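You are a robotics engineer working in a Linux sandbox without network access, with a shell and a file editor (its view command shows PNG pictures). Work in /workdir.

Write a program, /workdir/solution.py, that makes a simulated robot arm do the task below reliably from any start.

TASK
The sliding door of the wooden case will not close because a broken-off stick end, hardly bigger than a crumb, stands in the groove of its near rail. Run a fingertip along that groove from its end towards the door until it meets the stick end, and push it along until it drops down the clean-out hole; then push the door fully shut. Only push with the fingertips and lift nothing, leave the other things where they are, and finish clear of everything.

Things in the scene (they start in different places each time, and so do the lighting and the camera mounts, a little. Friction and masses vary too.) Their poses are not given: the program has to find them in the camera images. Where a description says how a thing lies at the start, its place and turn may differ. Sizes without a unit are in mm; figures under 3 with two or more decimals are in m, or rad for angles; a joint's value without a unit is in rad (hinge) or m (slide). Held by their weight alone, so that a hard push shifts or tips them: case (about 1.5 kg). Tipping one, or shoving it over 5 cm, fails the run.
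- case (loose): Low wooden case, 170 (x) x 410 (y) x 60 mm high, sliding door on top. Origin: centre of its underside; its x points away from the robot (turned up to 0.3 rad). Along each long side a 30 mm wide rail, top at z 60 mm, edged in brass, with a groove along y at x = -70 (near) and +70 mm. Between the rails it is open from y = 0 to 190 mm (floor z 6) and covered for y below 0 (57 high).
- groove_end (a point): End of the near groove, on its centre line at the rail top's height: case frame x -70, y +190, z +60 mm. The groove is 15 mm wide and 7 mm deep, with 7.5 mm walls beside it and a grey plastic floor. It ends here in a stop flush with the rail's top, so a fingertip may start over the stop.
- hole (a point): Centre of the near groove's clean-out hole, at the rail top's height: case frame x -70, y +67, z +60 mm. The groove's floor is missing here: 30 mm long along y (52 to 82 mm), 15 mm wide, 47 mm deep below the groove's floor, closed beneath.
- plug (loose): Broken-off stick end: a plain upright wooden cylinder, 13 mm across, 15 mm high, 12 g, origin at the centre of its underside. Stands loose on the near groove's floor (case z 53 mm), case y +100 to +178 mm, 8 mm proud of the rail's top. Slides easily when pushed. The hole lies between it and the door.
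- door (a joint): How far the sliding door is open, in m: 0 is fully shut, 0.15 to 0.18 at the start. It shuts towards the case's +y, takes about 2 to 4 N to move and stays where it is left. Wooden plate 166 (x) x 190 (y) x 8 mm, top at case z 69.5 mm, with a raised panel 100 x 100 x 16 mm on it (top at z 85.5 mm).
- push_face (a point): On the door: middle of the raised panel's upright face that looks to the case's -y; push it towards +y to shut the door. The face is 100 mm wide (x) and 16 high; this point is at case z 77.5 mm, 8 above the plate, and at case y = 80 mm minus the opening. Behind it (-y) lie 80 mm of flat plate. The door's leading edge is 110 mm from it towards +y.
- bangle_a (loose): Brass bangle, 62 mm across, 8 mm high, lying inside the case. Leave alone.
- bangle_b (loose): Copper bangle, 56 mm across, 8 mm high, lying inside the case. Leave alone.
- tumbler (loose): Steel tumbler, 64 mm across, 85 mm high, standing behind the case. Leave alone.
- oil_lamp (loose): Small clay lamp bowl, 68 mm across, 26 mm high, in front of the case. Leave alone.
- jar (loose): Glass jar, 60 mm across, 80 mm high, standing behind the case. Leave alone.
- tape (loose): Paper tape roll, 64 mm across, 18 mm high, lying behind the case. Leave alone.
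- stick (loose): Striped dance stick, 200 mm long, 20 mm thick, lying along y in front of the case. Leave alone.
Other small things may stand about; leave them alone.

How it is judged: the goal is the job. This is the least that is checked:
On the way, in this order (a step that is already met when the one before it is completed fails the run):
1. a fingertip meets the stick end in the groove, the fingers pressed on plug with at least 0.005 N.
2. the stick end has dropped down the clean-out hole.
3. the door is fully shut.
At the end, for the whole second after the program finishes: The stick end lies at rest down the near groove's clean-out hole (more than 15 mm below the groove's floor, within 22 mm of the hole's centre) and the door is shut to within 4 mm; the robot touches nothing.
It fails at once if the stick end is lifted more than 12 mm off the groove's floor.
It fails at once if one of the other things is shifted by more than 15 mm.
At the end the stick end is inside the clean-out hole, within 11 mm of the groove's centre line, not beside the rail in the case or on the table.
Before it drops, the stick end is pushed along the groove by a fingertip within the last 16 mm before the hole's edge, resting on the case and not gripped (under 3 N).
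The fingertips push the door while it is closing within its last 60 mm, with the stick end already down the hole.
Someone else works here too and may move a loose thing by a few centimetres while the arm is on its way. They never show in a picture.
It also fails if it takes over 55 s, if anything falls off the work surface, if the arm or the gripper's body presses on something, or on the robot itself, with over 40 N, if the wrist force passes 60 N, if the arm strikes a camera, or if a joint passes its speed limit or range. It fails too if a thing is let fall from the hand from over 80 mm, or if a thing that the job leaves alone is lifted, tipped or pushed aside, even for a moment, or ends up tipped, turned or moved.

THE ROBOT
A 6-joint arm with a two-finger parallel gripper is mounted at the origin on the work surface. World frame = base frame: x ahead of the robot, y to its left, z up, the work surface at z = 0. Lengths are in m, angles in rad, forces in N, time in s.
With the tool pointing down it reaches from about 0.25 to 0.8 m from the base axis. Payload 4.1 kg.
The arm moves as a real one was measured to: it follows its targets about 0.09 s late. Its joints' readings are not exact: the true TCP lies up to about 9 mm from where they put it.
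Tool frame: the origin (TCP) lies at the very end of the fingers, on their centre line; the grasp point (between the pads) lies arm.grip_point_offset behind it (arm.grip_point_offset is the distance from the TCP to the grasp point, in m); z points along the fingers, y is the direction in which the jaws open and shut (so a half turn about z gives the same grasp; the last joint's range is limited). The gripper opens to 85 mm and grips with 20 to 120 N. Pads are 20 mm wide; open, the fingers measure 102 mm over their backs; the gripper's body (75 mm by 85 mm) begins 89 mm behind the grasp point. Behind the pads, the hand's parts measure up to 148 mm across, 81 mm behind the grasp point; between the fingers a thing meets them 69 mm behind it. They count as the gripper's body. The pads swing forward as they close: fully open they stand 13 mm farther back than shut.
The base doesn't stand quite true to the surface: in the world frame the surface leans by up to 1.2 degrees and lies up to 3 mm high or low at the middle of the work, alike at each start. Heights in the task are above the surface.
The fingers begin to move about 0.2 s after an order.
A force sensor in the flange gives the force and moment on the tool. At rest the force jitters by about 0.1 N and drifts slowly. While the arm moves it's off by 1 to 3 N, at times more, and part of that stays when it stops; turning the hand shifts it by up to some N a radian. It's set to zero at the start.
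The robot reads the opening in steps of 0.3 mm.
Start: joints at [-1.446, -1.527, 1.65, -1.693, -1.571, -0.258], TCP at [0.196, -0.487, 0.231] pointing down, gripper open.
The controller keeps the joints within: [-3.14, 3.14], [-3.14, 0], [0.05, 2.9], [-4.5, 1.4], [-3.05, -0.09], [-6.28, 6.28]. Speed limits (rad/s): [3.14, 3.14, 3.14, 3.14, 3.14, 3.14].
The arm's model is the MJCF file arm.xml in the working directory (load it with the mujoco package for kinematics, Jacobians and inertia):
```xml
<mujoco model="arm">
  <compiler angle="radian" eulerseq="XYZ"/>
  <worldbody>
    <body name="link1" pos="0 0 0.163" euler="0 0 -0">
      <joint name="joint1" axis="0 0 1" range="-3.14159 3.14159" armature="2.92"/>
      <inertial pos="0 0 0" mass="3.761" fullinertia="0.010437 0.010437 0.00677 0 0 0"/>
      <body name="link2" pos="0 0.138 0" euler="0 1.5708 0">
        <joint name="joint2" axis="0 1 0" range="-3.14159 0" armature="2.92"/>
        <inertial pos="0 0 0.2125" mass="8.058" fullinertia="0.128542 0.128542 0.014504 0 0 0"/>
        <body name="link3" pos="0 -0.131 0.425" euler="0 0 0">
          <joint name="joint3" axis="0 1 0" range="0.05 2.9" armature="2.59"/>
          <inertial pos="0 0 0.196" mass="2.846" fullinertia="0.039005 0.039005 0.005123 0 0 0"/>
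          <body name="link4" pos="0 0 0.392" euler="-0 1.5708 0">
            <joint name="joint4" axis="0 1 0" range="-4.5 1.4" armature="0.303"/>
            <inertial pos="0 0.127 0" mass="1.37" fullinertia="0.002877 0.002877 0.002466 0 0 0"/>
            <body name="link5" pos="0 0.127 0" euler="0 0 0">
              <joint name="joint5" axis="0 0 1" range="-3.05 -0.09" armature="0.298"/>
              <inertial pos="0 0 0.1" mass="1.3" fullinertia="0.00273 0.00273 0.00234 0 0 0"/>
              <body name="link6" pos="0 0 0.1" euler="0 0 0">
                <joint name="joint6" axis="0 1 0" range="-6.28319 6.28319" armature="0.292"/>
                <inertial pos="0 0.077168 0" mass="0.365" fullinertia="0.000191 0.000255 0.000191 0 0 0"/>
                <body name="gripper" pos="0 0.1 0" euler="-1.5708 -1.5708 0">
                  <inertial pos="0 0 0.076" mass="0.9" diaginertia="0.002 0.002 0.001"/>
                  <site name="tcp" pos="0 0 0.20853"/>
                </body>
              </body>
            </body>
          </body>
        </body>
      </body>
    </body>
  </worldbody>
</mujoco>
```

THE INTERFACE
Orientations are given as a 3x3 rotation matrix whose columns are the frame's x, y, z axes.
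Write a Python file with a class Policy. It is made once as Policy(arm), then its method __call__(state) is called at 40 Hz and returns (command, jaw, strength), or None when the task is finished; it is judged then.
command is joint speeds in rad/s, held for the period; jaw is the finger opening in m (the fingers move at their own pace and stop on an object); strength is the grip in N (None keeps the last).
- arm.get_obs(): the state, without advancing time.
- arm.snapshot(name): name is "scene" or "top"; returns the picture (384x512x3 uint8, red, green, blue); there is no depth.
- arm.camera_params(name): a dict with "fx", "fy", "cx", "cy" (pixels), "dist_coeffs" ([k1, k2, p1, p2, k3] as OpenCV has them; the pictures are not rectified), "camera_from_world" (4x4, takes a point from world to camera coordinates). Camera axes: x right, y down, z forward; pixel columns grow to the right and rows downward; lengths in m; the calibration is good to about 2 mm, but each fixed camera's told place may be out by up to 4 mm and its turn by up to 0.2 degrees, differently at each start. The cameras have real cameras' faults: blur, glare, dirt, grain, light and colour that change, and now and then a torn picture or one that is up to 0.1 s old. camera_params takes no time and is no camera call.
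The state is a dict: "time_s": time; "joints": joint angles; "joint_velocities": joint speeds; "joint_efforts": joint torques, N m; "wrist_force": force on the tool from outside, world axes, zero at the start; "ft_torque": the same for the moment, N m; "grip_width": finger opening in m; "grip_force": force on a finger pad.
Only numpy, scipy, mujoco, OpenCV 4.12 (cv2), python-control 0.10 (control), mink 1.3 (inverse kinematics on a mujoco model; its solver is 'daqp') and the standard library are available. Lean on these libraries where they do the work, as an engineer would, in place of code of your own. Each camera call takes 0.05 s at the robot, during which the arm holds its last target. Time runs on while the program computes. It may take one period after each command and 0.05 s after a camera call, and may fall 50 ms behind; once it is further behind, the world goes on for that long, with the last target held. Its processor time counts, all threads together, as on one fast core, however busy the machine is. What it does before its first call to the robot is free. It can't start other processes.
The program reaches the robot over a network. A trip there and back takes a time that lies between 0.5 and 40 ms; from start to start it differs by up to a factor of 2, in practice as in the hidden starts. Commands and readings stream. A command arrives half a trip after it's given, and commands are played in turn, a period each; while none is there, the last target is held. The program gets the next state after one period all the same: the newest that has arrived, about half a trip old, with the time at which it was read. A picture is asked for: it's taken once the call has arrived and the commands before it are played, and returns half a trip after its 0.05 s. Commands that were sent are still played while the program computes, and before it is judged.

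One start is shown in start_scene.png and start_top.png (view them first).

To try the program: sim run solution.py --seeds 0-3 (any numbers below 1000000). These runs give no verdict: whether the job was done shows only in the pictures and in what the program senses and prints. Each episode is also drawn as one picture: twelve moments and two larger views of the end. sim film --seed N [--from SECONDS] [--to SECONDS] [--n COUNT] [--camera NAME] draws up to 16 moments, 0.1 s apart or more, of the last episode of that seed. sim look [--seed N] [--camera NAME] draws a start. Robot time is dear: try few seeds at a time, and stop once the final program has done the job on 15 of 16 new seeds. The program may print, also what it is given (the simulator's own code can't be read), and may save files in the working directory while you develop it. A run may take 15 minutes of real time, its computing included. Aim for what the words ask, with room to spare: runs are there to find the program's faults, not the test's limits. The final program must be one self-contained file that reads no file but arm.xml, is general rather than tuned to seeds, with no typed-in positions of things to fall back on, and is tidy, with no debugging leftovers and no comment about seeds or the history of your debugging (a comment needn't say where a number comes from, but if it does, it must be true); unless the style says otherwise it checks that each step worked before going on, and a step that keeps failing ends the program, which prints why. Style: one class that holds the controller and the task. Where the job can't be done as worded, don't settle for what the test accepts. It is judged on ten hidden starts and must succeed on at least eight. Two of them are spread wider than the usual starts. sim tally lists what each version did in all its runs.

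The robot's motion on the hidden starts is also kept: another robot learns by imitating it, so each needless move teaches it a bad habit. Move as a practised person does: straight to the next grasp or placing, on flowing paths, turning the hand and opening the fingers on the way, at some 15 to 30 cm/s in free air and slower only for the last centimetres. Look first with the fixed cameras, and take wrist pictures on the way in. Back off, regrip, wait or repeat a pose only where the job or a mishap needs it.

View /workdir/start_scene.png

View /workdir/start_top.png

```bash
cd /workdir; ls -la; cat arm.xml; sim --help; sim run --help; sim look --help; sim film --help; nproc; python -V
```

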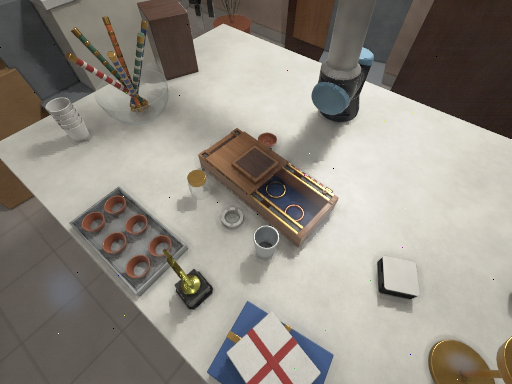

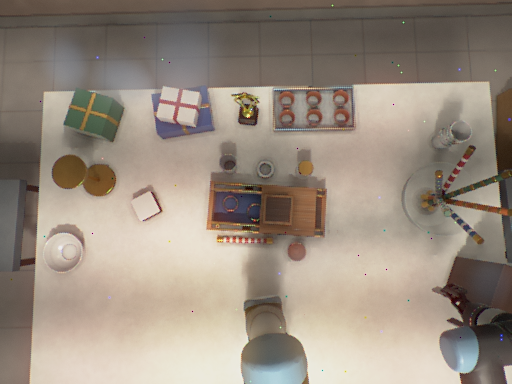

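```text
total 536
drwxr-xr-x  3 agent agent   4096 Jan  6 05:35 .
drwxr-xr-x 23 root  root    4096 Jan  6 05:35 ..
-rw-r--r--  1 agent agent   1909 Jan  1  1970 arm.xml
drwxr-xr-x  2 agent agent   4096 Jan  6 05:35 pics
-rw-r--r--  1 agent agent 280041 Jan  1  1970 start_scene.png
-rw-r--r--  1 agent agent 246486 Jan  1  1970 start_top.png
<mujoco model="arm">
  <compiler angle="radian" eulerseq="XYZ"/>
  <worldbody>
    <body name="link1" pos="0 0 0.163" euler="0 0 -0">
      <joint name="joint1" axis="0 0 1" range="-3.14159 3.14159" armature="2.92"/>
      <inertial pos="0 0 0" mass="3.761" fullinertia="0.010437 0.010437 0.00677 0 0 0"/>
      <body name="link2" pos="0 0.138 0" euler="0 1.5708 0">
        <joint name="joint2" axis="0 1 0" range="-3.14159 0" armature="2.92"/>
        <inertial pos="0 0 0.2125" mass="8.058" fullinertia="0.128542 0.128542 0.014504 0 0 0"/>
        <body name="link3" pos="0 -0.131 0.425" euler="0 0 0">
          <joint name="joint3" axis="0 1 0" range="0.05 2.9" armature="2.59"/>
          <inertial pos="0 0 0.196" mass="2.846" fullinertia="0.039005 0.039005 0.005123 0 0 0"/>
          <body name="link4" pos="0 0 0.392" euler="-0 1.5708 0">
            <joint name="joint4" axis="0 1 0" range="-4.5 1.4" armature="0.303"/>
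            <inertial pos="0 0.127 0" mass="1.37" fullinertia="0.002877 0.002877 0.002466 0 0 0"/>
            <body name="link5" pos="0 0.127 0" euler="0 0 0">
              <joint name="joint5" axis="0 0 1" range="-3.05 -0.09" armature="0.298"/>
              <inertial pos="0 0 0.1" mass="1.3" fullinertia="0.00273 0.00273 0.00234 0 0 0"/>
              <body name="link6" pos="0 0 0.1" euler="0 0 0">
                <joint name="joint6" axis="0 1 0" range="-6.28319 6.28319" armature="0.292"/>
                <inertial pos="0 0.077168 0" mass="0.365" fullinertia="0.000191 0.000255 0.000191 0 0 0"/>
                <body name="gripper" pos="0 0.1 0" euler="-1.5708 -1.5708 0">
                  <inertial pos="0 0 0.076" mass="0.9" diaginertia="0.002 0.002 0.001"/>
                  <site name="tcp" pos="0 0 0.20853"/>
                </body>
              </body>
            </body>
          </body>
        </body>
      </body>
    </body>
  </worldbody>
</mujoco>usage: sim [-h] {run,look,film,tally} ...

positional arguments:
  {run,look,film,tally}

options:
  -h, --help            show this help message and exit
usage: sim run [-h] [--seeds SEEDS] [--film] program

positional arguments:
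  program

options:
  -h, --help     show this help message and exit
  --seeds SEEDS
  --film
usage: sim look [-h] [--seed SEED] [--camera CAMERA]

options:
  -h, --help       show this help message and exit
  --seed SEED
  --camera CAMERA
usage: sim film [-h] [--seed SEED] [--from START] [--to STOP] [--n N]
                [--camera CAMERA]

options:
  -h, --help       show this help message and exit
  --seed SEED
  --from START
  --to STOP
  --n N
  --camera CAMERA
4
Python 3.13.15
```

```bash
cd /workdir; ls pics; sim look --seed 1; sim look --seed 1 --camera top; sim tally; ls -la pics
cat > probe.py <<'E'
import numpy as np, pickle, time
class Policy:
    def __init__(s, arm):
        s.arm=arm
        print([a for a in dir(arm) if not a.startswith('_')], arm.grip_point_offset)
        d={'obs':arm.get_obs()}
        for c in ('scene','top'):
            d[c+'_p']=arm.camera_params(c)
            d[c]=[arm.snapshot(c) for i in range(4)]
            print(d[c+'_p'])
        print(arm.get_obs())
        import os
        n=len([f for f in os.listdir('data') if f.startswith('look')])
        pickle.dump(d,open('data/look%d.pkl'%n,'wb'))
    def __call__(s,st): return None
E
mkdir -p data; sim run probe.py --seeds 0-1; ls data pics
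```

```text
picture: /workdir/pics/look_1.png
picture: /workdir/pics/look_2.png
no runs yet
total 464
drwxr-xr-x 2 agent agent   4096 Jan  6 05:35 .
drwxr-xr-x 3 agent agent   4096 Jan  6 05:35 ..
-rw-r--r-- 1 agent agent 218230 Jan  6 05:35 look_1.png
-rw-r--r-- 1 agent agent 243441 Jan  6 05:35 look_2.png
seed 0: ran (1.71 s)
  peaks (forces smoothed over 0.04 s; joint_speed as a share of its limit): {'wrist_N': 0.02, 'joint_speed': 0.0}
  printed:
    ['IKError', 'camera_params', 'get_obs', 'grip_point_offset', 'snapshot'] 0.0188
    {'fx': 263.04, 'fy': 263.04, 'cx': 255.5, 'cy': 191.5, 'dist_coeffs': array([-0.0076,  0.0103,  0.    ,  0.    ,  0.    ]), 'camera_from_world': array([[-6.14232338e-01,  7.89125231e-01,  6.87260749e-05,
             2.94004311e-01],
           [ 6.57424412e-01,  5.11768384e-01, -5.53069854e-01,
            -3.36465052e-01],
           [-4.36476548e-01, -3.39668208e-01, -8.33134882e-01,
             1.06157862e+00],
           [ 0.00000000e+00,  0.00000000e+00,  0.00000000e+00,
             1.00000000e+00]])}
    {'fx': 330.31466666666665, 'fy': 330.31466666666665, 'cx': 255.5, 'cy': 191.5, 'dist_coeffs': array([-0.,  0.,  0.,  0.,  0.]), 'camera_from_world': array([[-0.00592733, -0.99994608,  0.00852617,  0.03188647],
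           [-0.99417853,  0.00497542, -0.1076304 ,  0.55234904],
           [ 0.10758218, -0.0091145 , -0.99415442,  1.15886856],
           [ 0.        ,  0.        ,  0.        ,  1.        ]])}
    {'time_s': 0.4083, 'joints': array([-1.446096, -1.527096,  1.649604, -1.6932  , -1.570812, -0.258096]), 'joint_velocities': array([-5.25260360e-05,  2.72806434e-04,  1.83594649e-03, -3.38287335e-04,
           -2.14106076e-04, -6.29817180e-04]), 'joint_efforts': array([ 9.01191931e-02, -2.53840202e+01, -2.28810794e+01, -2.47119137e+00,
           -6.15460909e-03,  2.02360073e-03]), 'wrist_force': array([-0.22799164, -0.13060045,  0.06309476]), 'ft_torque': array([-0.00356584, -0.00062412, -0.00072151]), 'grip_force': 0.0, 'grip_width': 0.085248}
seed 1: ran (1.71 s)
  peaks (forces smoothed over 0.04 s; joint_speed as a share of its limit): {'wrist_N': 0.02, 'joint_speed': 0.0}
  printed:
    ['IKError', 'camera_params', 'get_obs', 'grip_point_offset', 'snapshot'] 0.0188
    {'fx': 263.04, 'fy': 263.04, 'cx': 255.5, 'cy': 191.5, 'dist_coeffs': array([-0.0076,  0.0103,  0.    ,  0.    ,  0.    ]), 'camera_from_world': array([[-0.55822811,  0.82968674, -0.00113599,  0.25370182],
           [ 0.6890114 ,  0.46281559, -0.55773203, -0.35714216],
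           [-0.46221712, -0.31212441, -0.83002029,  1.03722213],
           [ 0.        ,  0.        ,  0.        ,  1.        ]])}
    {'fx': 330.31466666666665, 'fy': 330.31466666666665, 'cx': 255.5, 'cy': 191.5, 'dist_coeffs': array([-0.,  0.,  0.,  0.,  0.]), 'camera_from_world': array([[-0.0201406 , -0.99978658,  0.00459895,  0.05222528],
           [-0.99295497,  0.01946532, -0.11688251,  0.54994657],
           [ 0.11676804, -0.00692063, -0.9931351 ,  1.17788238],
           [ 0.        ,  0.        ,  0.        ,  1.        ]])}
    {'time_s': 0.4083, 'joints': array([-1.446108, -1.527108,  1.649592, -1.6932  , -1.5708  , -0.258084]), 'joint_velocities': array([ 0.00084286, -0.00037342,  0.00166962, -0.00056828,  0.00025848,
           -0.00110964]), 'joint_efforts': array([ 8.91153593e-02, -2.53767515e+01, -2.28762919e+01, -2.47950151e+00,
           -7.56702313e-03, -3.60466921e-03]), 'wrist_force': array([ 0.00090991, -0.00802985,  0.09675965]), 'ft_torque': array([0.00102641, 0.00783651, 0.00377444]), 'grip_force': 0.0, 'grip_width': 0.085248}
2 run
data:
look0.pkl
look1.pkl

pics:
look_1.png
look_2.png
```

```bash
cd /workdir; cat > vw.py <<'E'
import pickle,cv2,numpy as np,sys
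def proj(p,P):
    T=p['camera_from_world'];K=np.array([[p['fx'],0,p['cx']],[0,p['fy'],p['cy']],[0,0,1]])
    return cv2.projectPoints(np.array(P,float).reshape(-1,3),cv2.Rodrigues(T[:3,:3])[0],T[:3,3],K,np.array(p['dist_coeffs']))[0].reshape(-1,2)
rows=[]
for n in sys.argv[1:]:
    d=pickle.load(open(f'data/look{n}.pkl','rb'));r=[]
    for c in('scene','top'):
        u,v=proj(d[c+'_p'],[[.52,0,.05]])[0].astype(int)
        im=np.mean(d[c],0).astype(np.uint8)[v-70:v+70,u-90:u+90,::-1]
        r.append(cv2.resize(im,None,fx=5,fy=5,interpolation=cv2.INTER_CUBIC))
        T=d[c+'_p']['camera_from_world'];print(c,np.linalg.inv(T)[:3,3])
    rows.append(np.hstack(r))
cv2.imwrite('v.png',np.vstack(rows))
E
python vw.py 0 1
```

View /workdir/v.png

```text
scene [0.86712033 0.27854027 0.662014  ]
top [0.409585   0.04966094 1.23383529]
scene [0.86514146 0.30077046 0.69832929]
top [0.42464896 0.03969909 1.21127197]
```

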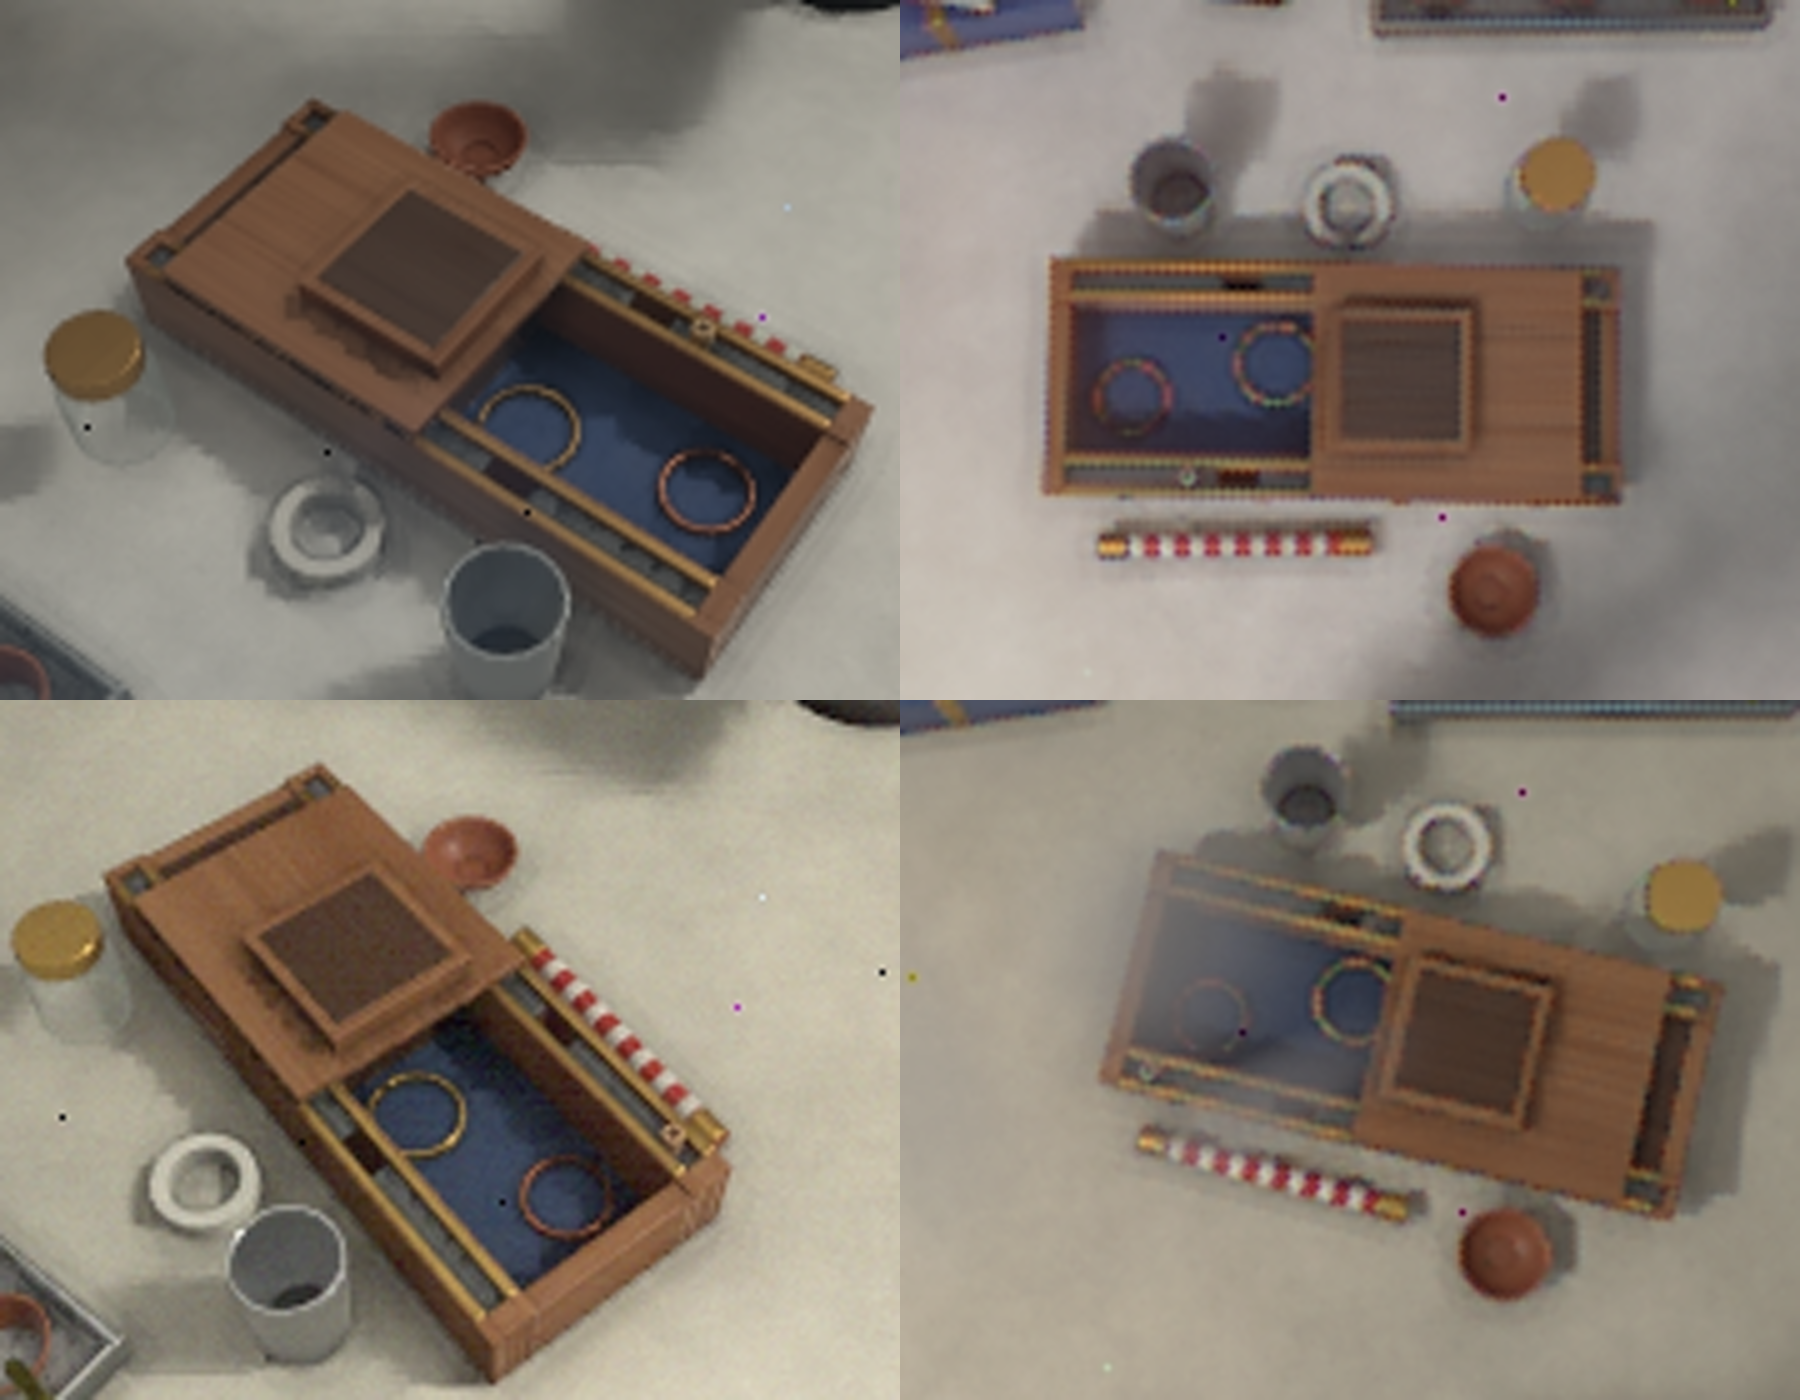

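```bash
cd /workdir; sed -i 's/range(4)/range(2)/; /print/d' probe.py; sim run probe.py --seeds 2-11 | grep -c ran; cat > vw2.py <<'E'
import pickle,cv2,numpy as np,sys
rows=[]
for n in range(12):
    d=pickle.load(open(f'data/look{n}.pkl','rb'))
    rows.append(np.hstack([d['scene'][0][100:290,160:380,::-1],d['top'][0][110:300,160:380,::-1]]))
im=np.vstack([np.hstack(rows[i:i+3]) for i in range(0,12,3)])
cv2.imwrite('v.png',cv2.resize(im,None,fx=1.5,fy=1.5,interpolation=cv2.INTER_CUBIC))
E
python vw2.py
```

View /workdir/v.png

```text
10
```

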